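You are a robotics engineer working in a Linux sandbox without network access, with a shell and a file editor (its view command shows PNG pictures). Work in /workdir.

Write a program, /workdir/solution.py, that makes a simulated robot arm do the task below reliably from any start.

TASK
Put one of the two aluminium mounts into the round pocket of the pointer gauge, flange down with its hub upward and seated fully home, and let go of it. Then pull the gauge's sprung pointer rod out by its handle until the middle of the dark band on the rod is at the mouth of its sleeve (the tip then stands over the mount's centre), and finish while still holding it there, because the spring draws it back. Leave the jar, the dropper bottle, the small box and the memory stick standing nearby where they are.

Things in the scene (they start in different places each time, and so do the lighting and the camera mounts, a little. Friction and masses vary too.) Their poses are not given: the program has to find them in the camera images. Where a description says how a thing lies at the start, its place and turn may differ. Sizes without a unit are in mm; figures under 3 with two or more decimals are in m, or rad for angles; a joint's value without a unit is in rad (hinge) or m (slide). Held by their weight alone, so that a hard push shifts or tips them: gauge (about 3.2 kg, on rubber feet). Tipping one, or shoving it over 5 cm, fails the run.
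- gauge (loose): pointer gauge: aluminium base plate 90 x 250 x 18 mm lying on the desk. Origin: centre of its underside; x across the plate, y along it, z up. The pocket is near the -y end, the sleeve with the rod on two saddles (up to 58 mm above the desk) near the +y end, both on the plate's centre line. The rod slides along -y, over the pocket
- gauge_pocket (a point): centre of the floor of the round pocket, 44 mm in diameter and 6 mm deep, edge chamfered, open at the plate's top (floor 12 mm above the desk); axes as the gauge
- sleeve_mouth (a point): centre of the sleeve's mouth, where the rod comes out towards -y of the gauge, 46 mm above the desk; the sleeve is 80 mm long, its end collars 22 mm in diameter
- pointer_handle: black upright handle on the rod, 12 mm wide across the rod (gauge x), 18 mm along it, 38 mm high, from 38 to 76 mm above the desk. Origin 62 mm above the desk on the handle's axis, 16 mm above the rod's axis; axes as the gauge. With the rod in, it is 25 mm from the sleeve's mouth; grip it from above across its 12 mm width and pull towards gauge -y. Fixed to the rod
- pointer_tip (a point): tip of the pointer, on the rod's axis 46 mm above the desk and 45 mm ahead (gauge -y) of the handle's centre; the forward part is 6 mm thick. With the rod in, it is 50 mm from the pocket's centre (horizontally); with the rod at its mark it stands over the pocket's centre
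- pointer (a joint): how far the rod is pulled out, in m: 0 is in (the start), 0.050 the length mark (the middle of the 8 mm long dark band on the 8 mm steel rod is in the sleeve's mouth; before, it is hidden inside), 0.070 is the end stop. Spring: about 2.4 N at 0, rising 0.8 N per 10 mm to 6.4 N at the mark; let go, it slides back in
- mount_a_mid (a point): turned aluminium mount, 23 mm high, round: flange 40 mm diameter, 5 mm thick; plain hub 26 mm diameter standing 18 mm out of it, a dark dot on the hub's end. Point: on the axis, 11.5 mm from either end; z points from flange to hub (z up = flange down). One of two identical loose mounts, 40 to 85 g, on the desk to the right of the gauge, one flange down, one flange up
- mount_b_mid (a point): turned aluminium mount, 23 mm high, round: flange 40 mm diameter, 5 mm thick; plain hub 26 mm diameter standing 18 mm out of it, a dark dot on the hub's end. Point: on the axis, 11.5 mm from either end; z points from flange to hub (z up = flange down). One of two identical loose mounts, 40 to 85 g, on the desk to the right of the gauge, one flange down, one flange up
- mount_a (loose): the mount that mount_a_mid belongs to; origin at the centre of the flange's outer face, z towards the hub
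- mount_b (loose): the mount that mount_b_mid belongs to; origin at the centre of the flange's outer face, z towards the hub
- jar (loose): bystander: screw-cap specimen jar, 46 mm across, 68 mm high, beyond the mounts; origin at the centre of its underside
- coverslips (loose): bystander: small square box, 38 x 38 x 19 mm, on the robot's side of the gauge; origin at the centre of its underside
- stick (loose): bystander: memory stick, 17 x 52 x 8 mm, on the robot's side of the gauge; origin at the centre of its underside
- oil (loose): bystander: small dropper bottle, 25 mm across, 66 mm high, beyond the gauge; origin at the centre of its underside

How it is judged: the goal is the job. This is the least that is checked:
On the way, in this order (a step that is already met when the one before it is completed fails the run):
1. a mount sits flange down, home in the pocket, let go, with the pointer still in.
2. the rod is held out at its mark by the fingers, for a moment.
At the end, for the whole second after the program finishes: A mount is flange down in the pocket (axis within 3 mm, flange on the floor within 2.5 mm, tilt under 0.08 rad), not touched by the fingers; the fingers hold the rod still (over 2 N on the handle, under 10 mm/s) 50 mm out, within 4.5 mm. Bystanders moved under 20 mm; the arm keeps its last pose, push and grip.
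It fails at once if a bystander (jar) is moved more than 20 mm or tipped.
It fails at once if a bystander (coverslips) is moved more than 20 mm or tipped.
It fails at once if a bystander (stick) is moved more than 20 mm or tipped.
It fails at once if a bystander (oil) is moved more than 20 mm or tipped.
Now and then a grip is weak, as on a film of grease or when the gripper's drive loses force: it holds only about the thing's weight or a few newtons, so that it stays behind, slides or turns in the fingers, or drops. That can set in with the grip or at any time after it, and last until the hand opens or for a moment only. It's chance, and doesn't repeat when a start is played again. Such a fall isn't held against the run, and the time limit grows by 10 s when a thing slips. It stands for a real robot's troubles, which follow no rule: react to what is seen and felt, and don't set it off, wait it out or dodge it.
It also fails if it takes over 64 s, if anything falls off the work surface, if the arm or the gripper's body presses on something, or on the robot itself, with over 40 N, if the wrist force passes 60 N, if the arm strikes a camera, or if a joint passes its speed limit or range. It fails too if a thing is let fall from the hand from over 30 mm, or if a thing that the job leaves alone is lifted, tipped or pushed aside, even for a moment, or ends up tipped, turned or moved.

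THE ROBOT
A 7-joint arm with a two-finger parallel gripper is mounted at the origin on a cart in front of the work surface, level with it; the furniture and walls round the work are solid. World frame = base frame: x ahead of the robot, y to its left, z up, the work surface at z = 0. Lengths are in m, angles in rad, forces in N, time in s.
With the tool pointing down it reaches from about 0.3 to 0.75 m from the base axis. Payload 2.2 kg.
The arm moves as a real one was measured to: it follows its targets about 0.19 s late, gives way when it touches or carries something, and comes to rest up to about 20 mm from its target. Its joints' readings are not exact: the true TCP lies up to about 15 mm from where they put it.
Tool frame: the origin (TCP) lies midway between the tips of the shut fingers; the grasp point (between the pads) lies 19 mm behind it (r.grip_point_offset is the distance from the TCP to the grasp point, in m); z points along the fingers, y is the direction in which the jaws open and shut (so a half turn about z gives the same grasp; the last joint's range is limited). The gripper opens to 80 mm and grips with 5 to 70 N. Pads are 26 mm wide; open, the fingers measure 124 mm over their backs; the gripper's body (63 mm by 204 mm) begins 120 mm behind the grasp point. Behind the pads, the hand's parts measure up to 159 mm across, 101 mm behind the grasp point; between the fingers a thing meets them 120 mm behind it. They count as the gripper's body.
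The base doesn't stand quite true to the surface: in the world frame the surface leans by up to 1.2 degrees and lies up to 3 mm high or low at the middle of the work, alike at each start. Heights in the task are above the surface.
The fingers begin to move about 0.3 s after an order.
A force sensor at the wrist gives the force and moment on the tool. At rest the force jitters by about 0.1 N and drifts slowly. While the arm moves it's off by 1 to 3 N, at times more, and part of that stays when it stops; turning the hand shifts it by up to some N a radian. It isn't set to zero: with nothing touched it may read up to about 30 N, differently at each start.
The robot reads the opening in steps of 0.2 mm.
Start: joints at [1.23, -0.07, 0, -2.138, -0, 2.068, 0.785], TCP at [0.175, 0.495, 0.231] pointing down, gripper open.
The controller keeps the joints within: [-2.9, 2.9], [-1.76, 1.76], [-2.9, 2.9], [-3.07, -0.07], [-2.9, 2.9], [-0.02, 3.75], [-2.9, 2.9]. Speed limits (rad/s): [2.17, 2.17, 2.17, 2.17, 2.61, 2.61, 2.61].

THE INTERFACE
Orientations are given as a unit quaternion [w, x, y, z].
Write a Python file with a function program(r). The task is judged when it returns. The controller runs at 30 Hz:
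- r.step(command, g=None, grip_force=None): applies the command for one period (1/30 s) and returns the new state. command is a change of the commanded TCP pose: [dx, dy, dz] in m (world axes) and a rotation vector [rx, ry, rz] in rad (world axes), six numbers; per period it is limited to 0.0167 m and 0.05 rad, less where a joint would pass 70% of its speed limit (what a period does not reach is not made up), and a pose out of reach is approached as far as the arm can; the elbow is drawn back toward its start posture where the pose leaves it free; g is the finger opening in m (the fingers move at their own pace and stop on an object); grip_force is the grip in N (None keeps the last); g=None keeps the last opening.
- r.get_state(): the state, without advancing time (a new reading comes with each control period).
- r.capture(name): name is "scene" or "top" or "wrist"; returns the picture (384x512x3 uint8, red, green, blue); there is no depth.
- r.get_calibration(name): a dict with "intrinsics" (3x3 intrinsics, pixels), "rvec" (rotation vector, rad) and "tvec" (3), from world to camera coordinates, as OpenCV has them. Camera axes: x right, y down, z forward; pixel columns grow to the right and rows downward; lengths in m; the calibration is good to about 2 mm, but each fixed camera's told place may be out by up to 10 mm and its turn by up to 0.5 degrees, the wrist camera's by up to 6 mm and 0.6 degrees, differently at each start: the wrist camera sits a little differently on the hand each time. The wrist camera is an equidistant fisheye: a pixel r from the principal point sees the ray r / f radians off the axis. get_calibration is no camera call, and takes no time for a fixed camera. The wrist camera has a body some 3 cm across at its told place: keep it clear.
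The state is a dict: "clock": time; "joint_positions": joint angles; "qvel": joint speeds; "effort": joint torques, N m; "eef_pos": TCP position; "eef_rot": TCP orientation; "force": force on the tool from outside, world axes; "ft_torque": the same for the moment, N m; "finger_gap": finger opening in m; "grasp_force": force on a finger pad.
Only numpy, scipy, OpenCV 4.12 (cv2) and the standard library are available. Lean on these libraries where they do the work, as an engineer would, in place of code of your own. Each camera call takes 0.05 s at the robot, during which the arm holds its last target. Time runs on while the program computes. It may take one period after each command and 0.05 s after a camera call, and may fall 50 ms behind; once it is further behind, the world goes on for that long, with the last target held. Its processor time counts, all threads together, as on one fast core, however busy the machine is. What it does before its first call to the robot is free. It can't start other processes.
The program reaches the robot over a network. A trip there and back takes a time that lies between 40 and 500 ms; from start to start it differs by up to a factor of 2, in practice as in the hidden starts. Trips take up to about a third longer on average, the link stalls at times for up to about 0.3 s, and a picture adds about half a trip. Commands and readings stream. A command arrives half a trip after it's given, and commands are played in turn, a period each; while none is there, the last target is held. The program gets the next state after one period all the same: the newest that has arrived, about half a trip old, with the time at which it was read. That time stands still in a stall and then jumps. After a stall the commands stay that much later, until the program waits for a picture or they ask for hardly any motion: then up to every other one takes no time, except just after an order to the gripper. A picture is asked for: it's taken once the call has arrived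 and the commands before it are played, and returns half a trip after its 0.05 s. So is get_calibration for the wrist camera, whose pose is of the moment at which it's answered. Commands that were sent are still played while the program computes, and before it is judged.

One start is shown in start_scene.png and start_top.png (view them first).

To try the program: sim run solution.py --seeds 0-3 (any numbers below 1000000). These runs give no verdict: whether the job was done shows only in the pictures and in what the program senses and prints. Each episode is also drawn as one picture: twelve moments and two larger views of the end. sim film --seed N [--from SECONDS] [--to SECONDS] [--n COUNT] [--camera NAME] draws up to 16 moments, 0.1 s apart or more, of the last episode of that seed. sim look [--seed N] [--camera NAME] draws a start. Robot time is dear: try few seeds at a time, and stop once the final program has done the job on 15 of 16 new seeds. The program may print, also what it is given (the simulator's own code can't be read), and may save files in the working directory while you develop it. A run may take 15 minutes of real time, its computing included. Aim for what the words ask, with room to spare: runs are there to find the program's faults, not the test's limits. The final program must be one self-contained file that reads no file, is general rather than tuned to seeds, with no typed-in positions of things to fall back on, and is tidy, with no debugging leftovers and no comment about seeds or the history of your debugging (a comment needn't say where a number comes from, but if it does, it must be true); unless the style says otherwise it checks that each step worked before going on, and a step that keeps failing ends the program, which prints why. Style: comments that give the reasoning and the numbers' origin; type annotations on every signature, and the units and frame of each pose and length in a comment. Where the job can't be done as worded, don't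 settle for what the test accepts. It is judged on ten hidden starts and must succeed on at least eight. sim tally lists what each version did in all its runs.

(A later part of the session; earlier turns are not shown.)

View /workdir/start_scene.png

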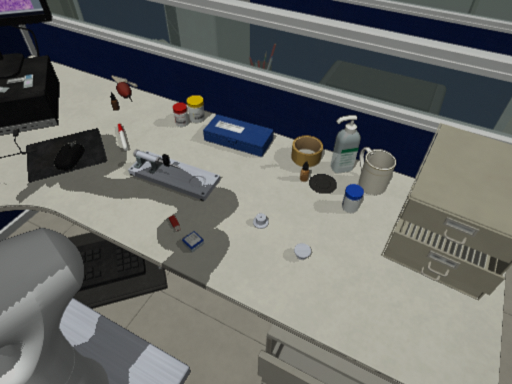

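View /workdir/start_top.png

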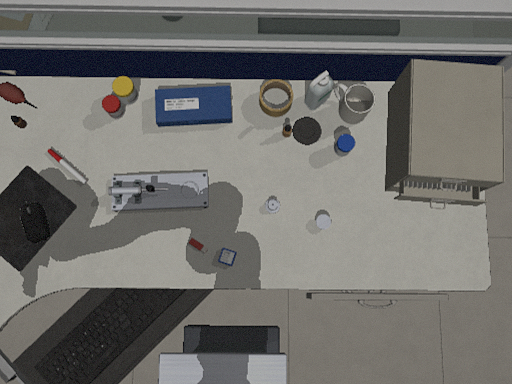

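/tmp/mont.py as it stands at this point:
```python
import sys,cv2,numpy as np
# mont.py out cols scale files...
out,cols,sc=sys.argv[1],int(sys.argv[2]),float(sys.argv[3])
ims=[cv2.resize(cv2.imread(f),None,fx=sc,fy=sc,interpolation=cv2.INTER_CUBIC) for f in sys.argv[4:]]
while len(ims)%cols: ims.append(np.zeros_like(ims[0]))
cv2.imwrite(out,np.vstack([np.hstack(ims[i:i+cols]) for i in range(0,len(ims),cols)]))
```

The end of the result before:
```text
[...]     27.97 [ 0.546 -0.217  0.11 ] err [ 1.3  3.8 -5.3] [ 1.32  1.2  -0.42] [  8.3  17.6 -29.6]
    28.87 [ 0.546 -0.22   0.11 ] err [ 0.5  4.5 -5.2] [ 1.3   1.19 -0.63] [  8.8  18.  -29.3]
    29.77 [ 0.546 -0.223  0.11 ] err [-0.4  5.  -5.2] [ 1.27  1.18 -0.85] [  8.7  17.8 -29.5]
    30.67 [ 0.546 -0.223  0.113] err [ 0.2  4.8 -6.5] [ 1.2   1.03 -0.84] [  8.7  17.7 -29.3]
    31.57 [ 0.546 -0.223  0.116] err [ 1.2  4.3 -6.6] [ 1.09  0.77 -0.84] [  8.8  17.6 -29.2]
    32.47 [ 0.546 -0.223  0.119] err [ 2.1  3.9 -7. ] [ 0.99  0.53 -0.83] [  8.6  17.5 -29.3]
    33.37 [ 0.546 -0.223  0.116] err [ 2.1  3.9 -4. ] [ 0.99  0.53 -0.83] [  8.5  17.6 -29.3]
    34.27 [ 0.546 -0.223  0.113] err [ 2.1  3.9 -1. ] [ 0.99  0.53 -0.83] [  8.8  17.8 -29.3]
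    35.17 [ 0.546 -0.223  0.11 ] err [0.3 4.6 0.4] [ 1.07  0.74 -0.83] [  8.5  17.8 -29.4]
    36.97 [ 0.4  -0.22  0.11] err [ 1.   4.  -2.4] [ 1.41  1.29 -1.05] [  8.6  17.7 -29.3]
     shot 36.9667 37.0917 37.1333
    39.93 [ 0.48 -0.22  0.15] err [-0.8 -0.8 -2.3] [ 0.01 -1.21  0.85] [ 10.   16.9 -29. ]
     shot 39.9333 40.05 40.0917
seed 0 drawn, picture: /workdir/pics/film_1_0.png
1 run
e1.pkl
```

```bash
cd /workdir; cat > /tmp/v1.py <<'E'
import pickle,cv2,numpy as np
from scipy.spatial.transform import Rotation as Ro
np.set_printoptions(precision=4,suppress=True,linewidth=150)
D=pickle.load(open('data/e1.pkl','rb'))
for i,(n,im,c,s) in enumerate(D['shots']):
    cv2.imwrite(f'/tmp/s{i:02d}.png',im[...,::-1])
    Rc=Ro.from_rotvec(c['rvec']).inv(); pc=-Rc.apply(c['tvec'])
    q=s['eef_rot'];R=Ro.from_quat([*q[1:],q[0]])
    if n=='wrist': print(i,R.inv().apply(pc-s['eef_pos']),(R.inv()*Rc).as_euler('ZYX',degrees=True),s['finger_gap'],s['joint_positions'])
    else: print(n,pc)
E
python3 /tmp/v1.py; python3 /tmp/mont.py /tmp/m.png 3 1.25 /tmp/s0[3-9].png /tmp/s1[0-1].png
```

View /tmp/m.png

View /workdir/pics/film_1_0.png

```text
top [ 0.2894 -0.0498  1.3555]
scene [-0.0303 -0.413   0.7369]
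2 [ 0.0692  0.0052 -0.1844] [ 90.0454   0.0107 -13.6835] 0.080523 [ 1.23   -0.0664  0.     -2.1373  0.      2.068   0.785 ]
3 [ 0.0692  0.0052 -0.1844] [ 90.0458   0.0105 -13.6837] 0.080523 [ 0.555  -0.179  -0.3769 -2.3257 -0.084   2.1428 -0.5456]
4 [ 0.0692  0.0052 -0.1844] [ 90.0466   0.0092 -13.6837] 0.080523 [ 0.2713 -0.0489 -0.2692 -2.415  -0.0326  2.3465 -0.7503]
5 [ 0.0692  0.0052 -0.1844] [ 90.0461   0.0092 -13.6812] 0.080523 [ 0.052  -0.0687 -0.1844 -2.451  -0.0272  2.356  -0.5688]
6 [ 0.0692  0.0052 -0.1844] [ 90.0467   0.0091 -13.6858] 0.080523 [-0.2285  0.1491 -0.1571 -1.9607  0.022   2.1177 -1.169 ]
7 [ 0.0692  0.0052 -0.1844] [ 90.0458   0.0111 -13.6832] 0.080523 [-0.3     0.28   -0.0829 -2.0129  0.022   2.266  -1.169 ]
8 [ 0.0692  0.0052 -0.1844] [ 90.0454   0.0098 -13.6836] 0.050094 [-0.3258  0.2799 -0.0565 -2.0129  0.022   2.2665 -1.169 ]
9 [ 0.0692  0.0052 -0.1844] [ 90.0449   0.0097 -13.6844] 0.026081999999999998 [-0.3413  0.2799 -0.0405 -2.0129  0.022   2.2667 -1.169 ]
10 [ 0.0692  0.0052 -0.1844] [ 90.0461   0.0092 -13.6829] 0.000414 [-0.3507  0.2799 -0.031  -2.0129  0.022   2.2667 -1.169 ]
11 [ 0.0692  0.0052 -0.1844] [ 90.0455   0.0103 -13.6838] 0.079902 [-0.4547 -0.0706 -0.0449 -2.4833  0.0115  2.3813 -1.2754]
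12 [ 0.0692  0.0052 -0.1844] [ 90.0454   0.0106 -13.6831] 0.079902 [-0.4624  0.0216  0.0269 -2.2624  0.0115  2.303   0.3269]
top [ 0.2894 -0.0498  1.3555]
scene [-0.0303 -0.413   0.7369]
```

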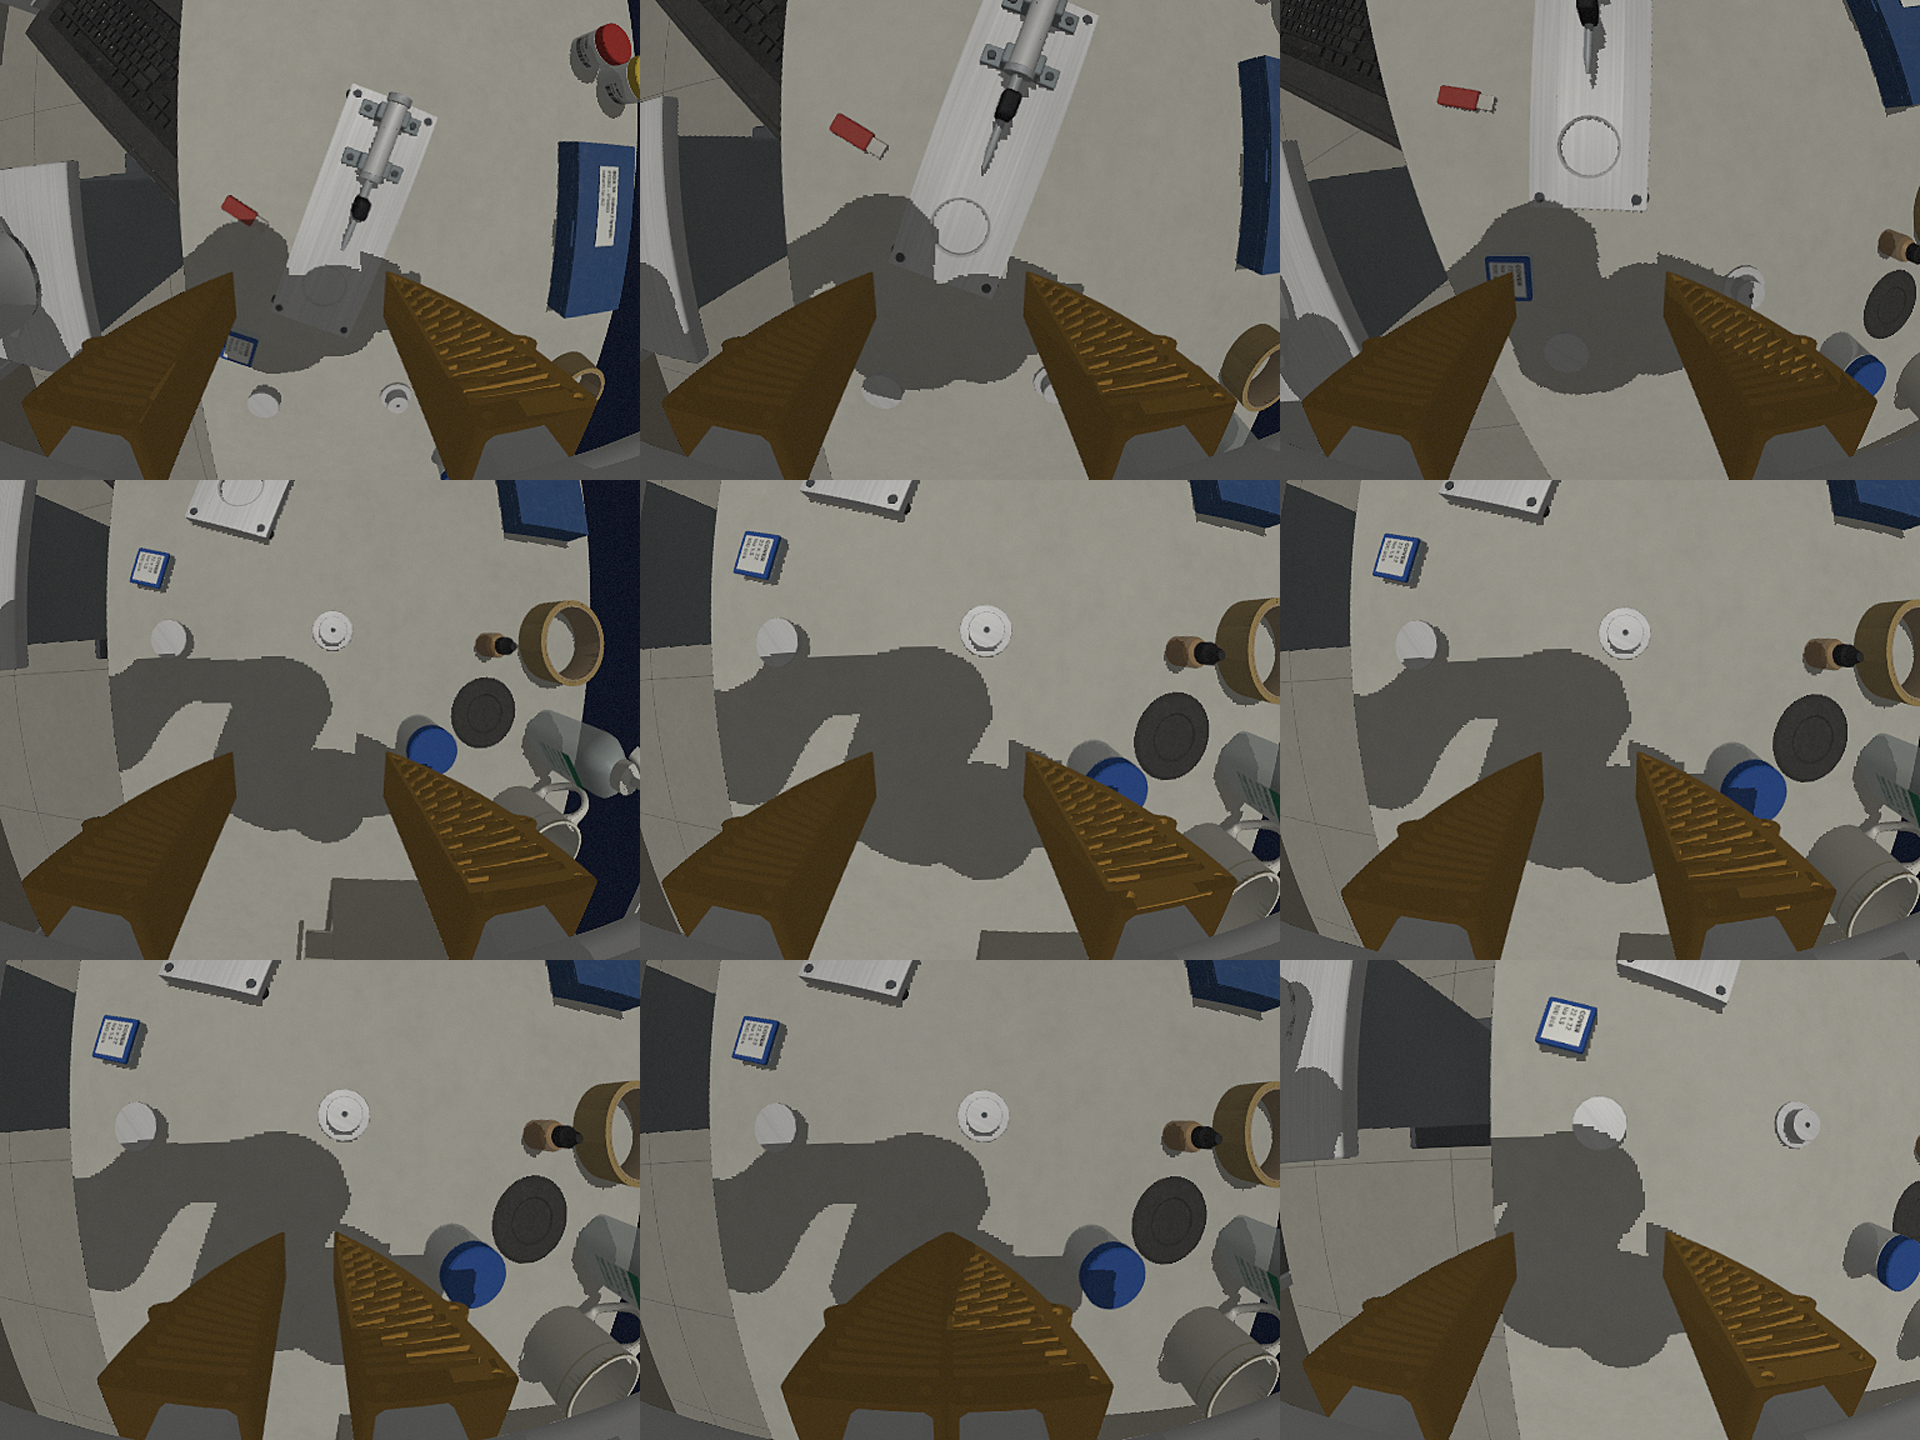

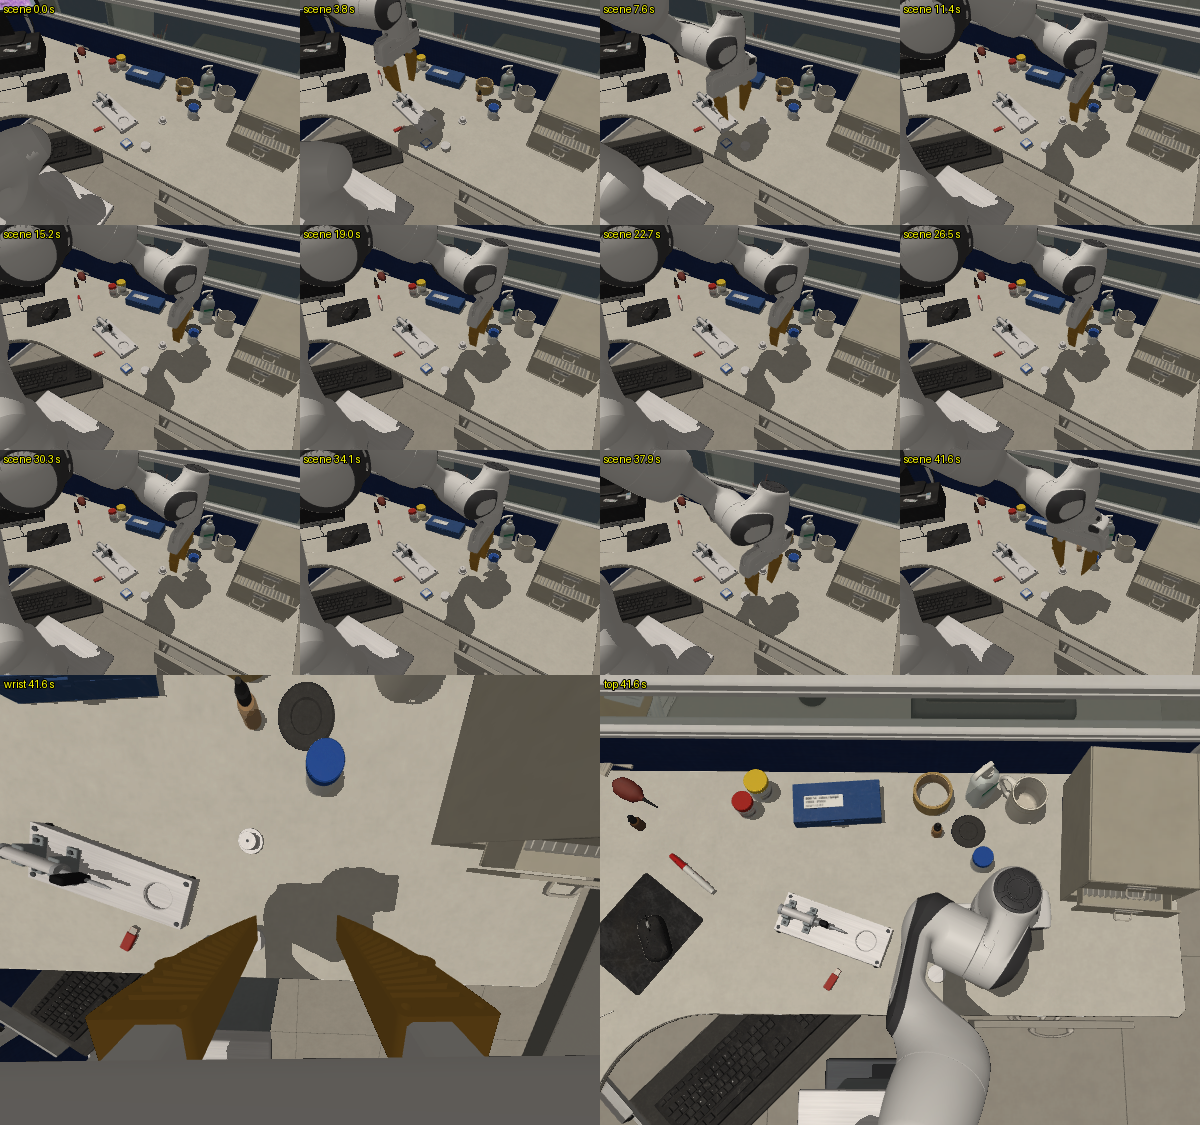

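```bash
cd /workdir; cat > dev/kin.py <<'E'
import numpy as np
from scipy.spatial.transform import Rotation as Ro
DH=[(0,.333,0),(0,0,-np.pi/2),(0,.316,np.pi/2),(.0825,0,np.pi/2),(-.0825,.384,-np.pi/2),(0,0,np.pi/2),(.088,0,np.pi/2)]
def fk(q,L=0.107):
    T=np.eye(4);Z=[];O=[]
    for (a,d,al),t in zip(DH,q):
        ca,sa,c,s=np.cos(al),np.sin(al),np.cos(t),np.sin(t)
        T=T@np.array([[c,-s,0,a],[s*ca,c*ca,-sa,-d*sa],[s*sa,c*sa,ca,d*ca],[0,0,0,1]])
        Z.append(T[:3,2]);O.append(T[:3,3])
    p=T[:3,3]+L*T[:3,2];Z=np.array(Z);O=np.array(O)
    return p,T[:3,:3]@Ro.from_euler('z',-np.pi/4).as_matrix(),np.vstack([np.cross(Z,p-O).T,Z.T])
E
cat > /tmp/v2.py <<'E'
import pickle,cv2,numpy as np,sys
sys.path.insert(0,'dev');from kin import *
np.set_printoptions(precision=4,suppress=True,linewidth=170)
D=pickle.load(open('data/e1.pkl','rb'));L=D['log']
for k in (0,200,500,1000):
    s=L[k][2];p,R,J=fk(s['joint_positions']);q=s['eef_rot']
    print(R.T@(s['eef_pos']-p),(Ro.from_matrix(R).inv()*Ro.from_quat([*q[1:],q[0]])).as_rotvec())
LL=0.107+(R.T@(s['eef_pos']-p))[2];print(LL)
for k in list(range(0,100,4))+list(range(100,len(L),9)):
    cp,cq,s=L[k];p,R,J=fk(s['joint_positions'],LL);q=s['eef_rot']
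    e=np.r_[cp-s['eef_pos'],(Ro.from_quat(cq)*Ro.from_quat([*q[1:],q[0]]).inv()).as_rotvec()]
    print('%.2f'%s['clock'],np.round(e[:3]*1e3,1),np.round(np.linalg.pinv(J)@e*1e3,1),np.round(s['joint_positions']*1e3,1),np.round(s['force'],1),'%.4f'%s['finger_gap'])
E
python3 /tmp/v2.py
```

```text
[-0.     -0.      0.2053] [ 0.     -0.      0.0004]
[ 0.     -0.      0.2053] [0.     0.     0.0004]
[0.     0.     0.2053] [-0.      0.      0.0004]
[0.     0.     0.2053] [-0.      0.      0.0004]
0.3122999999999999
0.39 [ 0.2 -0.3 -0. ] [-0.2 -0.6 -0.3 -0.7 -0.   0.1 -0.8] [ 1230.    -66.3    -0.  -2137.3     0.   2068.    785. ] [  9.   17.6 -29.5] 0.0805
0.53 [ 5.  -6.8 -0.5] [ -6.  -13.6  -7.1 -17.1  -0.6   3.5 -18.4] [ 1230.    -66.3     0.  -2137.3    -0.   2068.    785. ] [  9.   17.5 -29.6] 0.0805
0.66 [ 15.2 -20.9  -1.4] [-18.4 -42.  -21.8 -52.7  -1.9  11.  -57. ] [ 1230.    -66.3    -0.5 -2137.5     0.   2068.    785. ] [  8.4  18.  -29.1] 0.0805
0.79 [ 26.3 -37.7  -0.6] [ -32.3  -81.7  -38.2  -97.9   -5.2   21.6 -101.2] [ 1227.6   -67.1    -8.7 -2143.3     0.   2068.    772.9] [  7.4  19.  -30. ] 0.0805
0.93 [ 33.1 -51.    1.2] [ -42.3 -116.8  -50.6 -134.6  -12.7   32.9 -130.4] [ 1214.4   -78.6   -27.5 -2164.3    -0.3  2068.    730.2] [  7.9  18.  -31. ] 0.0805
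1.06 [ 36.1 -59.4   1.3] [ -48.8 -136.   -60.5 -154.4  -21.9   42.5 -150.4] [ 1190.7  -107.    -55.7 -2200.8    -5.1  2068.    664.6] [  8.3  19.6 -29.6] 0.0805
1.19 [ 37.9 -64.2  -0.3] [ -54.1 -139.2  -70.4 -157.5  -32.4   49.1 -166.1] [ 1159.7  -148.4   -91.3 -2247.3   -15.3  2068.    583.2] [  9.1  17.9 -29.7] 0.0805
1.32 [ 39.5 -66.6  -2.3] [ -59.4 -129.9  -80.5 -146.1  -43.1   51.1 -178.9] [ 1122.8  -194.9  -132.9 -2297.2   -30.8  2069.9   489.6] [  7.1  18.4 -30. ] 0.0805
1.46 [ 40.6 -67.2  -3.6] [ -63.8 -111.3  -89.5 -123.2  -52.1   48.2 -188.3] [ 1080.1  -238.9  -179.7 -2344.3   -51.1  2075.3   385.5] [  8.7  17.6 -30.7] 0.0805
1.59 [ 41.2 -65.8  -4.1] [ -65.8  -85.6  -96.   -93.1  -57.2   44.2 -193.7] [ 1031.9  -274.9  -230.4 -2382.7   -74.   2081.9   272.7] [  8.   19.3 -28.4] 0.0805
1.73 [ 41.2 -62.9  -4.3] [ -64.1  -55.1  -99.   -60.   -57.    40.8 -194.6] [  980.1  -299.2  -282.9 -2408.4   -96.6  2089.1   153.8] [  9.8  19.1 -30.1] 0.0805
1.86 [ 40.5 -58.7  -4.3] [ -58.1  -23.4  -98.   -27.9  -50.8   38.2 -190.4] [  927.2  -309.4  -334.6 -2419.7  -115.2  2097.     32.2] [ 10.5  15.8 -30. ] 0.0805
1.99 [ 39.6 -53.3  -4.7] [ -48.6    9.5  -93.3    2.8  -40.1   35.1 -180.8] [  876.2  -309.7  -382.9 -2420.5  -127.2  2106.1   -88.2] [  9.4  18.3 -29.1] 0.0805
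2.12 [ 39.9 -46.4  -4.6] [ -35.8   45.8  -85.3   36.7  -27.3   27.8 -165.4] [  828.   -307.8  -425.4 -2420.3  -131.6  2118.9  -202.5] [  7.6  17.8 -28.8] 0.0805
2.26 [ 38.4 -37.4  -3.9] [ -22.3   70.6  -72.7   59.9  -11.6   21.8 -143. ] [  783.5  -295.   -459.3 -2411.5  -131.6  2130.4  -306.3] [  9.6  18.  -28.1] 0.0805
2.39 [ 32.4 -26.   -3.6] [ -10.6   75.   -56.    62.8    6.4   19.4 -114.1] [  743.9  -269.6  -481.9 -2390.   -131.6  2137.2  -393.4] [  8.2  16.2 -30.3] 0.0805
2.52 [ 23.4 -12.8  -2.8] [ -2.1  60.9 -34.8  49.9  17.4  17.6 -76.9] [  708.6  -238.6  -491.3 -2364.5  -127.5  2140.9  -460.7] [  7.5  16.6 -29.5] 0.0805
2.66 [14.3 -1.4 -1.2] [  3.4  36.9 -13.1  29.8  15.   15.9 -36.8] [  680.8  -210.6  -491.5 -2342.8  -116.6  2142.6  -506.8] [  9.1  17.3 -29.5] 0.0805
2.79 [9.8 3.7 0.4] [  5.4  20.6  -3.4  17.5  11.2  15.6 -18.8] [  662.3  -192.7  -485.2 -2330.3  -108.2  2142.8  -527.9] [  9.1  17.5 -30. ] 0.0805
2.92 [8.7 3.2 0.9] [  4.   14.7  -3.3  13.4  10.2  15.9 -17.5] [  642.6  -185.   -464.9 -2326.3  -102.6  2142.8  -532.8] [  9.2  17.5 -29.7] 0.0805
3.06 [8.8 1.7 0.8] [  2.3  14.1  -5.2  12.7  10.4  16.2 -19.6] [  622.5  -182.7  -442.  -2325.7   -98.   2142.8  -534.2] [  8.6  17.7 -29.4] 0.0805
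3.19 [8.9 1.3 0.4] [  1.9  14.8  -5.7  12.6  10.5  16.5 -20.2] [  602.1  -181.7  -421.3 -2325.7   -93.7  2142.8  -537.1] [  8.7  17.4 -29.6] 0.0805
3.33 [8.8 1.7 0.2] [  2.1  15.3  -5.2  12.6  10.6  16.8 -19.6] [  581.9  -180.8  -402.4 -2325.7   -89.6  2142.8  -540.9] [  8.8  17.4 -29.5] 0.0805
3.62 [ 8.8 -0.1 -2. ] [  0.3  16.5  -7.6   8.   10.5  23.3 -23.6] [  547.2  -178.2  -369.4 -2325.7   -82.7  2142.8  -546.7] [  8.4  17.7 -29.6] 0.0805
3.75 [  8.8  -8.5 -10.5] [ -7.3  21.5 -18.6  -9.6   9.   46.8 -39.7] [  540.8  -177.1  -364.  -2325.7   -81.3  2143.1  -548.7] [  8.4  18.  -29.7] 0.0805
3.88 [  7.  -18.2 -21.9] [-16.2  26.1 -30.7 -35.2   7.6  76.7 -57.4] [  524.5  -171.1  -356.1 -2325.8   -78.6  2149.3  -559.6] [  8.9  18.1 -29.1] 0.0805
4.18 [  2.4 -24.9 -31.2] [-22.7  33.5 -37.9 -54.5  12.8 101.9 -73.6] [  458.3  -132.9  -353.6 -2358.5   -68.3  2219.3  -627.4] [  9.2  15.8 -29.1] 0.0805
4.48 [  3.4 -11.5 -16.2] [-11.4  24.4 -18.9 -25.1  18.4  66.4 -50.8] [  383.9   -80.1  -353.6 -2403.8   -50.3  2311.   -710.8] [  8.4  18.1 -30.6] 0.0805
4.78 [ 4.   3.6 -1.1] [  1.9  -3.1   0.1 -12.3  12.5  31.7 -17.6] [  340.7   -49.4  -342.9 -2415.    -38.6  2346.   -749. ] [  8.5  17.2 -30. ] 0.0805
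5.08 [ 3.9  1.  -1.2] [ -0.6  -2.9  -2.4 -12.3  11.8  31.3 -19.3] [  310.1   -48.9  -307.3 -2415.    -35.2  2346.5  -749.2] [  8.5  17.6 -29.6] 0.0805
5.54 [ 3.5  0.6 -1.5] [ -1.   -3.   -2.8 -13.1  11.9  31.5 -17.3] [  267.3   -48.9  -265.2 -2415.    -32.4  2346.5  -750.5] [  8.6  17.5 -29.6] 0.0805
5.84 [ -2.2 -13.6  -1.4] [-17.9 -19.  -15.2 -31.4   3.5  34.4  51.9] [  248.5   -48.9  -254.2 -2415.3   -29.1  2346.5  -750.7] [  9.2  17.7 -29.7] 0.0805
6.14 [ -6.5 -16.3   1.9] [-22.8 -38.8 -16.8 -45.8  -4.4  34.7 100.7] [  194.9   -48.9  -251.  -2424.    -27.2  2349.8  -699.1] [  7.8  18.1 -29.1] 0.0805
6.44 [-4.4 -6.2  4.1] [-11.5 -40.   -6.1 -40.9  -6.7  31.6  70.8] [  136.2   -56.6  -248.8 -2439.1   -27.2  2354.5  -612.2] [  8.2  17.5 -30.3] 0.0805
6.74 [-0.3  3.6  3. ] [  1.  -28.5   4.1 -30.6  -3.9  30.6  32. ] [   97.3   -67.8  -233.  -2449.4   -27.2  2355.3  -574.8] [  8.9  17.6 -29.4] 0.0805
7.04 [-0.2  2.1  2.9] [ -0.4 -27.    1.8 -29.2  -1.1  30.   24. ] [   77.3   -68.7  -209.3 -2450.8   -27.2  2355.9  -568.8] [  8.9  17.9 -29.4] 0.0805
7.50 [0.4 1.8 3.3] [ -0.5 -25.6   0.8 -26.5   2.8  28.5  17.4] [   49.3   -68.8  -181.8 -2451.    -27.2  2356.   -568.8] [  9.   17.5 -29.5] 0.0805
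7.80 [ 13.5 -18.5  14.4] [-15.8  -2.7 -22.   35.2   5.4 -10.8 -79.1] [   38.3   -69.3  -176.5 -2450.7   -27.2  2356.1  -569.5] [  9.   18.8 -29.7] 0.0805
8.10 [ 21.8 -35.2  19.7] [ -25.7   49.4  -39.8  119.3   21.7  -77.6 -161.7] [   -9.3   -68.3  -177.3 -2409.6   -26.9  2350.5  -670. ] [  8.7  18.2 -28.8] 0.0805
8.40 [ 25.9 -36.9  16.3] [ -26.6   88.8  -33.   157.3   30.5  -88.1 -168.1] [  -69.1   -28.5  -196.5 -2286.5   -12.7  2277.3  -854.1] [  8.7  17.  -27.8] 0.0805
8.70 [ 21.1 -27.2  12.5] [ -24.7   81.7  -15.9  140.2   28.2  -77.1 -125.4] [ -130.8    51.4  -204.9 -2127.8     7.2  2194.9 -1032.7] [  8.6  16.1 -28.9] 0.0805
9.00 [ 8.5 -5.1  4.3] [ -8.6  35.5  -0.2  61.1  17.2 -39.9 -44.7] [ -176.3   122.4  -204.9 -2000.     20.5  2133.4 -1147.9] [  8.6  16.3 -28.3] 0.0805
9.30 [2.3 1.7 3.3] [ -3.1   9.7   2.2  24.6  12.7 -25.7 -21.2] [ -195.8   148.2  -192.5 -1962.6    22.   2118.6 -1169. ] [  8.6  17.4 -29.6] 0.0805
9.60 [ 1.4 -0.   3.5] [ -3.7   8.4   0.7  23.1   9.3 -24.8 -18.9] [ -212.3   149.1  -173.2 -1961.1    22.   2117.8 -1169. ] [  8.8  17.5 -29.3] 0.0805
10.10 [ 1.2 -0.2 -3.1] [ -2.8  14.5   1.   13.6   7.   -9.1 -17.2] [ -232.3   149.1  -153.3 -1960.6    22.   2117.7 -1169. ] [  8.5  17.3 -29.3] 0.0805
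10.40 [  2.9  -1.  -28.8] [ -3.6  35.5   1.8 -30.8  11.   69.9 -19.7] [ -244.2   162.6  -141.  -1960.6    22.   2117.7 -1169. ] [  7.9  18.2 -28.5] 0.0805
10.70 [  3.5  -0.3 -30. ] [ -5.   31.6   3.7 -43.5  15.5  94.  -22.3] [ -259.2   214.7  -125.3 -1983.3    22.   2177.1 -1169. ] [ 10.1  16.7 -27.7] 0.0805
11.00 [ 3.9  0.2 -5.8] [ -5.8  -0.1   4.4 -22.1  14.8  46.4 -21.9] [ -272.6   267.3  -110.9 -2010.4    22.   2251.7 -1169. ] [  8.9  17.4 -30.6] 0.0805
11.30 [3.7 0.2 1.8] [ -4.9 -12.7   3.8 -19.4  11.4  32.9 -19.8] [ -283.3   279.9  -100.  -2012.9    22.   2265.3 -1169. ] [  8.3  17.5 -29.3] 0.0805
11.60 [ 3.4 -0.2  1.9] [ -4.  -12.9   3.1 -19.4   8.5  32.4 -17.8] [ -292.2   279.9   -90.9 -2012.9    22.   2265.8 -1169. ] [  8.3  17.6 -29.5] 0.0805
12.06 [ 3.2 -0.6  2. ] [ -3.  -13.1   2.4 -19.4   5.4  32.2 -15.7] [ -301.9   279.9   -81.1 -2012.9    22.   2266.  -1169. ] [  8.8  17.8 -29.4] 0.0805
12.36 [ 3.1 -1.   2.1] [ -2.6 -13.2   1.9 -19.4   3.6  32.1 -14.6] [ -307.3   279.9   -75.3 -2012.9    22.   2266.1 -1169. ] [  8.7  17.7 -29.7] 0.0720
12.66 [ 3.  -1.3  2.1] [ -2.  -13.3   1.4 -19.4   1.5  32.  -13.2] [ -313.7   280.    -68.8 -2012.9    22.   2266.3 -1169. ] [  8.9  17.8 -29. ] 0.0503
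12.96 [ 2.8 -1.6  2.2] [ -1.5 -13.3   1.  -19.4  -0.3  31.9 -11.9] [ -319.4   279.9   -63.  -2012.9    22.   2266.4 -1169. ] [  8.8  17.7 -29.2] 0.0501
13.42 [ 2.7 -1.9  2.3] [ -0.8 -13.4   0.4 -19.4  -2.6  31.9 -10.4] [ -326.5   280.    -55.8 -2012.9    22.   2266.5 -1169. ] [  8.5  17.7 -29.3] 0.0501
13.72 [ 2.6 -2.1  2.3] [ -0.6 -13.5   0.2 -19.4  -3.4  31.8  -9.9] [ -328.9   280.    -53.3 -2012.9    22.   2266.5 -1169. ] [  8.4  17.7 -29.4] 0.0493
14.02 [ 2.6 -2.3  2.3] [ -0.2 -13.5  -0.1 -19.4  -4.7  31.8  -9. ] [ -332.9   279.9   -49.2 -2012.9    22.   2266.5 -1169. ] [  8.5  17.6 -29.1] 0.0267
14.32 [ 2.5 -2.5  2.3] [  0.1 -13.5  -0.4 -19.4  -5.8  31.7  -8.2] [ -336.4   279.9   -45.6 -2012.9    22.   2266.6 -1169. ] [  8.3  17.8 -29.2] 0.0261
14.62 [ 2.4 -2.6  2.3] [  0.4 -13.6  -0.6 -19.4  -6.8  31.7  -7.6] [ -339.5   280.    -42.4 -2012.9    22.   2266.6 -1169. ] [  8.5  17.5 -29.2] 0.0261
15.07 [ 2.3 -2.7  2.4] [  0.7 -13.6  -0.8 -19.4  -7.8  31.7  -6.9] [ -342.5   279.9   -39.4 -2012.9    22.   2266.7 -1169. ] [  8.5  17.6 -29.2] 0.0261
15.38 [ 2.3 -2.9  2.4] [  0.9 -13.6  -1.  -19.4  -8.5  31.6  -6.4] [ -344.8   279.9   -37.  -2012.9    22.   2266.7 -1169. ] [  8.6  17.5 -29.4] 0.0079
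15.68 [ 2.2 -3.   2.4] [  1.1 -13.6  -1.2 -19.4  -9.3  31.6  -6. ] [ -347.    279.9   -34.7 -2012.9    22.   2266.7 -1169. ] [  8.8  17.4 -29.2] 0.0004
15.97 [ 2.2 -3.1  2.4] [  1.3 -13.7  -1.3 -19.4  -9.9  31.6  -5.5] [ -349.    280.    -32.7 -2012.9    22.   2266.7 -1169. ] [  8.4  17.8 -29.4] 0.0004
16.40 [ 4.  -3.2  2.4] [  2.1  -9.1  -1.1 -12.5 -10.5  29.4  -3.9] [ -351.    280.    -30.6 -2012.9    22.   2266.8 -1169. ] [  8.3  17.5 -29.5] 0.0004
16.73 [ 3.8 -3.8  2.4] [  1.7  -8.7  -1.6 -12.  -10.8  28.8  -3.6] [ -351.3   279.9   -29.2 -2012.9    22.   2267.2 -1169. ] [  8.5  18.  -29.2] 0.0089
17.03 [ 3.7 -4.   2.4] [  1.7  -8.7  -1.8 -12.  -11.2  28.7  -3.4] [ -352.5   280.    -27.8 -2012.9    22.   2267.3 -1169. ] [  8.5  17.6 -29.3] 0.0387
17.33 [ 5.5 -4.   2.4] [  2.6  -4.2  -1.5  -5.2 -11.7  26.5  -1.8] [ -354.    280.    -26.3 -2012.9    22.   2267.3 -1169. ] [  8.5  17.7 -29.5] 0.0685
17.63 [ 5.3 -4.7  2.3] [  2.1  -3.8  -2.1  -4.6 -12.1  25.8  -1.5] [ -354.3   279.9   -24.8 -2012.9    22.   2267.7 -1169. ] [  8.5  17.8 -29.8] 0.0799
17.93 [ 5.2 -4.7  2.3] [  2.2  -3.8  -2.2  -4.6 -12.3  25.8  -1.3] [ -355.1   280.    -23.9 -2012.9    22.   2267.7 -1169. ] [  8.5  17.7 -29.4] 0.0799
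18.23 [ 7.1 -4.7  2.3] [  3.    0.8  -1.8   2.2 -12.6  23.6   0. ] [ -356.    280.    -23.1 -2012.9    22.   2267.8 -1169. ] [  8.4  17.3 -29.6] 0.0799
18.53 [ 6.8 -5.4  2.3] [  2.6   1.2  -2.4   2.8 -12.9  23.    0.3] [ -356.1   279.9   -21.8 -2012.9    22.   2268.2 -1169. ] [  8.5  17.5 -29.2] 0.0799
18.83 [ 6.8 -5.4  2.3] [  2.6   1.2  -2.5   2.8 -13.   22.9   0.4] [ -356.4   279.9   -21.4 -2012.9    22.   2268.2 -1169. ] [  8.3  17.7 -29.3] 0.0799
19.13 [10.5 -5.4  2.3] [  4.   10.4  -1.6  16.4 -13.3  18.5   2.9] [ -357.    279.9   -20.9 -2012.9    22.   2268.2 -1169. ] [  8.6  17.4 -29.4] 0.0799
19.43 [ 8.  -5.8  0.5] [  3.2  10.5  -2.7  12.5 -13.7  18.2   3.3] [ -357.    280.6   -18.8 -2007.8    22.   2268.2 -1169. ] [  8.4  17.8 -29.3] 0.0799
19.73 [ 7.7 -5.8  0.7] [  3.1   9.4  -2.8  11.2 -13.7  18.2   3.3] [ -357.    281.7   -18.6 -2006.6    22.   2268.2 -1169. ] [  8.6  17.7 -29.1] 0.0799
20.03 [ 5.8 -5.7  0.7] [  2.4   4.6  -3.2   4.3 -13.7  20.4   2.1] [ -357.    281.9   -18.6 -2006.5    22.   2268.2 -1169. ] [  8.7  17.6 -29.4] 0.0799
20.33 [ 5.9 -5.2  0.7] [  2.9   4.2  -2.8   3.7 -13.8  20.6   2.1] [ -358.    281.9   -18.6 -2006.5    22.   2268.2 -1169. ] [  8.6  17.7 -29.4] 0.0799
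20.63 [ 5.9 -5.1  0.7] [  3.    4.2  -2.7   3.7 -13.8  20.6   2.2] [ -358.2   281.9   -18.6 -2006.5    22.   2268.2 -1169. ] [  8.7  17.5 -29.5] 0.0799
20.93 [ 2.2 -5.1  0.7] [  1.6  -5.   -3.6 -10.  -13.7  25.   -0.3] [ -358.2   281.9   -18.5 -2006.5    22.   2268.2 -1169. ] [  8.7  17.6 -29.6] 0.0799
21.23 [ 2.4 -3.9  0.7] [  2.7  -5.7  -2.6 -11.1 -13.8  25.4  -0.2] [ -360.3   281.9   -18.5 -2006.4    21.7  2268.2 -1169. ] [  9.   17.7 -29.3] 0.0799
21.53 [ 2.4 -3.7  0.7] [  2.8  -5.7  -2.5 -11.1 -13.8  25.4  -0.1] [ -360.7   281.9   -18.4 -2006.5    21.6  2268.2 -1169. ] [  8.4  18.  -29.2] 0.0799
21.83 [-1.3 -3.8  0.7] [  1.3 -14.9  -3.3 -24.8 -13.7  29.8  -2.5] [ -360.7   281.9   -18.3 -2006.5    21.6  2268.2 -1169. ] [  8.6  18.  -29.3] 0.0799
22.13 [-0.7 -2.7  1.1] [  2.3 -15.7  -2.4 -25.1 -13.7  30.2  -2.5] [ -362.8   281.9   -18.3 -2007.2    21.2  2268.2 -1169. ] [  8.5  17.7 -29.3] 0.0799
22.43 [-0.5 -2.6  1.2] [  2.5 -15.7  -2.2 -24.8 -13.7  30.2  -2.5] [ -363.2   281.9   -18.3 -2007.5    21.2  2268.2 -1169. ] [  8.8  18.  -29.2] 0.0799
22.73 [-4.2 -2.6  1.2] [  1.  -24.9  -3.1 -38.4 -13.6  34.7  -4.9] [ -363.2   281.9   -18.2 -2007.5    21.1  2268.2 -1169. ] [  8.4  18.1 -29.1] 0.0799
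23.03 [-1.7 -2.3  3.3] [  2.  -25.6  -2.2 -34.5 -13.5  35.   -4.8] [ -365.3   281.9   -18.2 -2012.5    20.7  2268.2 -1169. ] [  8.2  17.7 -29.2] 0.0799
23.33 [-1.4 -2.2  3.6] [  2.2 -25.6  -2.  -33.9 -13.6  35.   -4.7] [ -365.6   281.9   -18.2 -2013.1    20.7  2268.2 -1169. ] [  8.6  17.7 -29.3] 0.0799
23.63 [-1.4  0.5  3.6] [  5.1 -28.4  -0.5 -38.  -14.   36.4  -0.1] [ -365.6   281.9   -18.1 -2013.1    20.7  2268.2 -1169. ] [  8.6  17.4 -29.3] 0.0799
23.93 [-1.7 -1.7  4.1] [  3.6 -28.6  -2.4 -37.  -14.6  36.2   0.7] [ -365.6   281.9   -14.4 -2014.4    20.7  2268.5 -1169. ] [  8.9  17.6 -29.6] 0.0799
24.23 [-1.7 -1.9  4.2] [  3.4 -28.6  -2.6 -36.8 -14.7  36.    0.7] [ -365.6   281.9   -14.  -2014.6    20.7  2268.7 -1169. ] [  8.5  17.6 -29.5] 0.0799
24.53 [-1.7  0.8  4.2] [  6.4 -31.4  -1.1 -40.9 -15.1  37.4   5.3] [ -365.6   281.9   -14.  -2014.6    20.7  2268.6 -1169. ] [  8.6  17.5 -29.4] 0.0799
24.83 [-2.  -1.   4.8] [  5.1 -31.6  -2.7 -39.4 -15.6  36.2   6.1] [ -365.6   281.9   -10.7 -2016.4    20.7  2270.  -1169. ] [  8.5  18.1 -29.5] 0.0799
25.13 [-2.  -1.3  4.9] [  4.9 -31.6  -2.8 -39.1 -15.7  36.    6.1] [ -365.6   281.9   -10.4 -2016.7    20.7  2270.2 -1169. ] [  8.5  17.8 -29.4] 0.0799
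25.43 [-2.   1.5  4.9] [  7.8 -34.3  -1.3 -43.2 -16.1  37.4  10.7] [ -365.6   281.9   -10.4 -2016.7    20.7  2270.2 -1169. ] [  8.5  17.7 -29.2] 0.0799
25.73 [-2.2 -0.4  5.4] [  6.6 -34.   -2.9 -41.3 -16.6  36.2  11.5] [ -365.6   281.4    -7.1 -2018.8    20.7  2271.4 -1169. ] [  8.1  17.8 -28.9] 0.0799
26.03 [-2.2 -0.6  5.3] [  6.4 -33.4  -3.  -40.7 -16.7  36.1  11.5] [ -365.6   280.8    -6.8 -2019.5    20.7  2271.6 -1169. ] [  8.6  17.5 -29. ] 0.0799
26.33 [-2.1 -3.4  5.3] [  3.5 -30.7  -4.6 -36.6 -16.3  34.7   6.9] [ -365.6   280.7    -6.8 -2019.5    20.7  2271.6 -1169. ] [  8.6  17.6 -29.1] 0.0799
26.63 [-2.2 -3.5  5.3] [  3.4 -30.4  -4.6 -36.3 -16.3  34.2   6.6] [ -365.8   280.7    -6.8 -2019.5    20.7  2271.9 -1169. ] [  8.5  17.8 -29.4] 0.0799
26.92 [-2.2 -3.4  5.3] [  3.4 -30.4  -4.6 -36.3 -16.3  34.2   6.6] [ -365.9   280.7    -6.8 -2019.5    20.7  2271.9 -1169. ] [  8.5  17.5 -29.3] 0.0799
27.23 [-2.2 -6.2  5.3] [  0.5 -27.7  -6.1 -32.2 -15.9  32.8   2. ] [ -365.9   280.7    -6.8 -2019.5    20.7  2272.  -1169. ] [  8.3  17.6 -29.4] 0.0799
27.53 [-1.8 -5.3  5.3] [  1.4 -27.5  -5.2 -31.9 -16.2  32.4   1.8] [ -368.    280.7    -6.8 -2019.5    20.7  2272.2 -1169. ] [  8.8  17.7 -29.1] 0.0799
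27.83 [-1.3 -3.8  5.3] [  2.8 -27.5  -4.1 -31.9 -16.5  32.4   2.1] [ -370.5   280.7    -6.8 -2019.5    20.6  2272.2 -1169. ] [  8.2  17.9 -29.5] 0.0799
28.13 [-1.3 -6.6  5.3] [ -0.1 -24.7  -5.6 -27.8 -16.1  31.   -2.5] [ -370.5   280.7    -6.8 -2019.5    20.6  2272.2 -1169. ] [  8.3  17.9 -29.3] 0.0799
28.43 [-0.7 -5.   5.2] [  1.4 -24.5  -4.1 -27.4 -16.1  30.6  -2.6] [ -373.7   280.7    -6.8 -2019.5    20.1  2272.5 -1169. ] [  8.2  17.6 -29.3] 0.0799
28.73 [-0.5 -4.5  5.2] [  1.8 -24.5  -3.7 -27.4 -16.2  30.6  -2.5] [ -374.6   280.7    -6.8 -2019.5    20.1  2272.5 -1169. ] [  8.7  17.9 -29.5] 0.0799
29.03 [-0.5 -7.3  5.2] [ -1.1 -21.7  -5.2 -23.3 -15.8  29.2  -7.1] [ -374.6   280.7    -6.8 -2019.5    20.   2272.5 -1169. ] [  8.7  17.7 -29.3] 0.0799
29.33 [ 0.2 -5.5  5.2] [  0.5 -21.5  -3.7 -22.9 -15.7  28.8  -7.1] [ -377.9   280.7    -6.8 -2019.5    19.5  2272.8 -1169. ] [  8.7  17.6 -28.9] 0.0799
29.63 [ 0.4 -5.   5.2] [  0.9 -21.5  -3.3 -22.9 -15.8  28.8  -7. ] [ -378.8   280.7    -6.8 -2019.5    19.4  2272.8 -1169. ] [  8.5  17.7 -29.6] 0.0799
29.93 [ 0.4 -5.   8. ] [  1.  -25.7  -3.3 -21.1 -15.8  22.8  -6.9] [ -378.8   280.7    -6.8 -2019.5    19.3  2272.8 -1169. ] [  8.7  17.8 -29.5] 0.0799
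30.15 [ 0.2 -4.9  7.7] [  0.9 -25.1  -3.3 -20.9 -15.8  22.3  -6.8] [ -378.8   279.8    -6.8 -2019.5    19.2  2272.8 -1169. ] [  8.3  17.6 -29.2] 0.0799
30.53 [-0.2 -4.8  6.5] [  0.9 -23.   -3.3 -20.8 -15.7  22.3  -6.9] [ -378.8   277.8    -6.8 -2019.5    19.2  2272.8 -1169. ] [  8.8  17.8 -29.2] 0.0799
30.83 [-0.2 -4.7  9.3] [  0.9 -27.2  -3.3 -18.9 -15.8  16.2  -6.7] [ -378.8   277.8    -6.8 -2019.5    19.1  2272.8 -1169. ] [  8.8  17.8 -29.5] 0.0799
31.13 [-0.9 -4.4  7.5] [  0.9 -24.   -3.3 -18.7 -15.7  15.6  -6.8] [ -378.8   274.3    -6.8 -2019.5    19.   2272.8 -1169. ] [  8.5  17.4 -29.2] 0.0799
31.43 [-1.2 -4.3  6.6] [  0.8 -22.6  -3.3 -18.6 -15.7  15.6  -6.8] [ -378.8   272.9    -6.8 -2019.5    19.   2272.8 -1169. ] [  8.7  17.6 -29.5] 0.0799
31.73 [-1.2 -4.3  9.4] [  0.8 -26.7  -3.3 -16.7 -15.8   9.5  -6.6] [ -378.8   272.9    -6.8 -2019.5    19.   2272.8 -1169. ] [  9.   17.8 -29.2] 0.0799
32.03 [-1.8 -4.   7.8] [  0.8 -23.8  -3.2 -16.4 -15.7   9.   -6.7] [ -378.8   269.8    -6.8 -2019.5    18.9  2272.8 -1169. ] [  8.6  17.9 -29.2] 0.0799
32.33 [-2.1 -3.9  7. ] [  0.8 -22.4  -3.2 -16.4 -15.7   9.   -6.7] [ -378.8   268.4    -6.8 -2019.5    18.9  2272.8 -1169. ] [  8.6  17.7 -29.3] 0.0799
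32.63 [-2.1 -3.9  4.2] [  0.8 -18.3  -3.2 -18.4 -15.5  15.1  -6.8] [ -378.8   268.4    -6.8 -2019.5    18.9  2272.8 -1169. ] [  8.8  17.5 -29.5] 0.0799
32.93 [-2.1 -3.9  4. ] [  0.7 -18.   -3.2 -18.5 -15.5  15.6  -6.8] [ -378.8   268.4    -6.8 -2019.5    18.9  2272.8 -1169. ] [  8.6  17.6 -29.2] 0.0799
33.23 [-2.1 -3.9  4. ] [  0.7 -18.   -3.2 -18.5 -15.5  15.6  -6.8] [ -378.8   268.4    -6.8 -2019.5    18.8  2272.8 -1169. ] [  8.7  17.7 -29.1] 0.0799
33.53 [-2.1 -3.9  1.2] [  0.7 -13.8  -3.1 -20.5 -15.3  21.7  -7. ] [ -378.8   268.4    -6.8 -2019.5    18.8  2272.8 -1169. ] [  8.6  17.6 -29.3] 0.0799
33.83 [-2.1 -3.9  1. ] [  0.7 -13.5  -3.1 -20.7 -15.3  22.2  -7. ] [ -378.8   268.4    -6.8 -2019.5    18.8  2272.8 -1169. ] [  8.7  17.7 -29.4] 0.0799
34.13 [-2.1 -3.9  1. ] [  0.7 -13.5  -3.1 -20.7 -15.3  22.2  -7. ] [ -378.8   268.4    -6.8 -2019.5    18.8  2272.8 -1169. ] [  8.5  17.6 -29.4] 0.0799
34.43 [-2.1 -3.9 -1.8] [  0.7  -9.4  -3.1 -22.7 -15.2  28.3  -7.1] [ -378.8   268.4    -6.8 -2019.5    18.8  2272.8 -1169. ] [  8.5  17.9 -29.3] 0.0799
34.73 [-0.5 -4.5 -0.6] [  0.7  -9.   -3.1 -19.5 -15.2  28.8  -7.1] [ -378.8   268.4    -6.8 -2022.9    18.7  2272.8 -1169. ] [  8.6  17.6 -29.1] 0.0799
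35.03 [-0.3 -4.6 -0.4] [  0.7  -9.   -3.1 -18.9 -15.1  28.8  -7. ] [ -378.8   268.4    -6.8 -2023.4    18.7  2272.8 -1169. ] [  8.5  17.8 -29.4] 0.0799
35.33 [-11.1  -4.4  -0.4] [ -3.5 -36.1  -5.4 -58.7 -14.5  41.5 -14.1] [ -378.9   268.4    -6.8 -2023.4    18.7  2272.8 -1169. ] [  8.5  17.7 -29.2] 0.0799
35.63 [-53.5  -2.2   6.5] [ -19.3 -158.3  -14.2 -220.4  -13.1   90.4  -42.6] [ -388.6   256.1    -6.8 -2059.5    18.6  2286.8 -1176.5] [ 10.2  18.1 -30. ] 0.0799
35.93 [-59.8   2.7   9.3] [ -19.8 -185.1  -17.7 -236.8  -17.2   88.7  -44.4] [ -418.3   141.9   -21.6 -2229.2    18.6  2333.7 -1220.8] [  8.1  18.  -28.6] 0.0799
36.23 [-20.1   1.1   5. ] [ -6.5 -85.3  -6.3 -99.9 -19.7  53.2 -17.4] [ -446.8    -8.3   -42.2 -2414.     13.5  2367.  -1265.9] [  6.4  16.9 -30.8] 0.0799
36.53 [-1.3 -3.8  2.1] [ -2.2 -25.1  -0.9 -31.  -17.9  38.1  -8.6] [ -454.7   -69.6   -44.9 -2481.1    11.5  2379.3 -1275.2] [  9.3  17.8 -29.4] 0.0799
36.83 [-1.  -4.   2.3] [ -2.2 -24.1  -0.9 -28.8 -17.9  36.1  -8.6] [ -454.7   -70.6   -44.9 -2483.2    11.5  2381.3 -1275.3] [  8.5  17.8 -29.3] 0.0799
37.30 [ 0.6 -4.   3.1] [ -2.7 -22.    0.9 -23.9 -16.8  33.4  23.1] [ -454.7   -70.6   -44.9 -2483.3    11.5  2381.3 -1275.4] [  8.7  17.6 -29.3] 0.0799
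37.60 [10.4 -2.7  7.8] [ -2.4  -9.2  12.2   5.9 -11.2  16.3 176.4] [ -458.5   -70.6   -43.8 -2483.2    11.5  2382.2 -1238.2] [  8.2  17.6 -30.2] 0.0799
37.90 [16.7 -4.1 10.1] [ -4.1  13.3  16.9  42.6  -8.6 -11.1 267.4] [ -463.7   -70.6   -26.1 -2470.     11.5  2382.5 -1016.7] [  7.7  16.7 -27.1] 0.0799
38.20 [15.7 -3.2  7.3] [ -4.7  36.6  18.2  68.8 -13.2 -42.7 308.8] [ -466.2   -66.     -6.3 -2436.3    11.5  2382.2  -688.2] [  9.   17.5 -27.6] 0.0799
38.50 [14.6 -2.6  7.1] [ -0.3  39.3  13.1  73.9 -15.3 -52.2 296.4] [ -466.2   -40.7     9.5 -2381.6    11.5  2359.9  -325. ] [  8.9  16.8 -28.8] 0.0799
38.80 [11.3 -1.2  5.8] [  4.4  33.7   7.5  64.  -15.7 -49.3 232.4] [ -466.2   -12.4    21.  -2324.1    11.5  2331.8     6.2] [ 11.1  17.4 -28.9] 0.0799
39.10 [5.6 0.5 3.4] [  5.5  22.4   4.2  43.2 -14.7 -40.4 117. ] [ -465.9     9.8    26.9 -2280.8    11.5  2310.8   239.9] [  9.5  17.4 -29.3] 0.0799
39.40 [1.1 1.1 2. ] [  4.   12.2   2.9  26.6 -13.6 -33.7  36.4] [ -463.4    20.5    26.9 -2263.2    11.5  2303.3   320.5] [  9.8  16.5 -29.1] 0.0799
39.70 [0.9 1.1 2.3] [  3.9  11.2   2.8  25.8 -13.5 -33.5  30.8] [ -463.3    21.6    26.9 -2262.4    11.5  2303.    326.1] [  9.9  16.8 -29.2] 0.0799
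```

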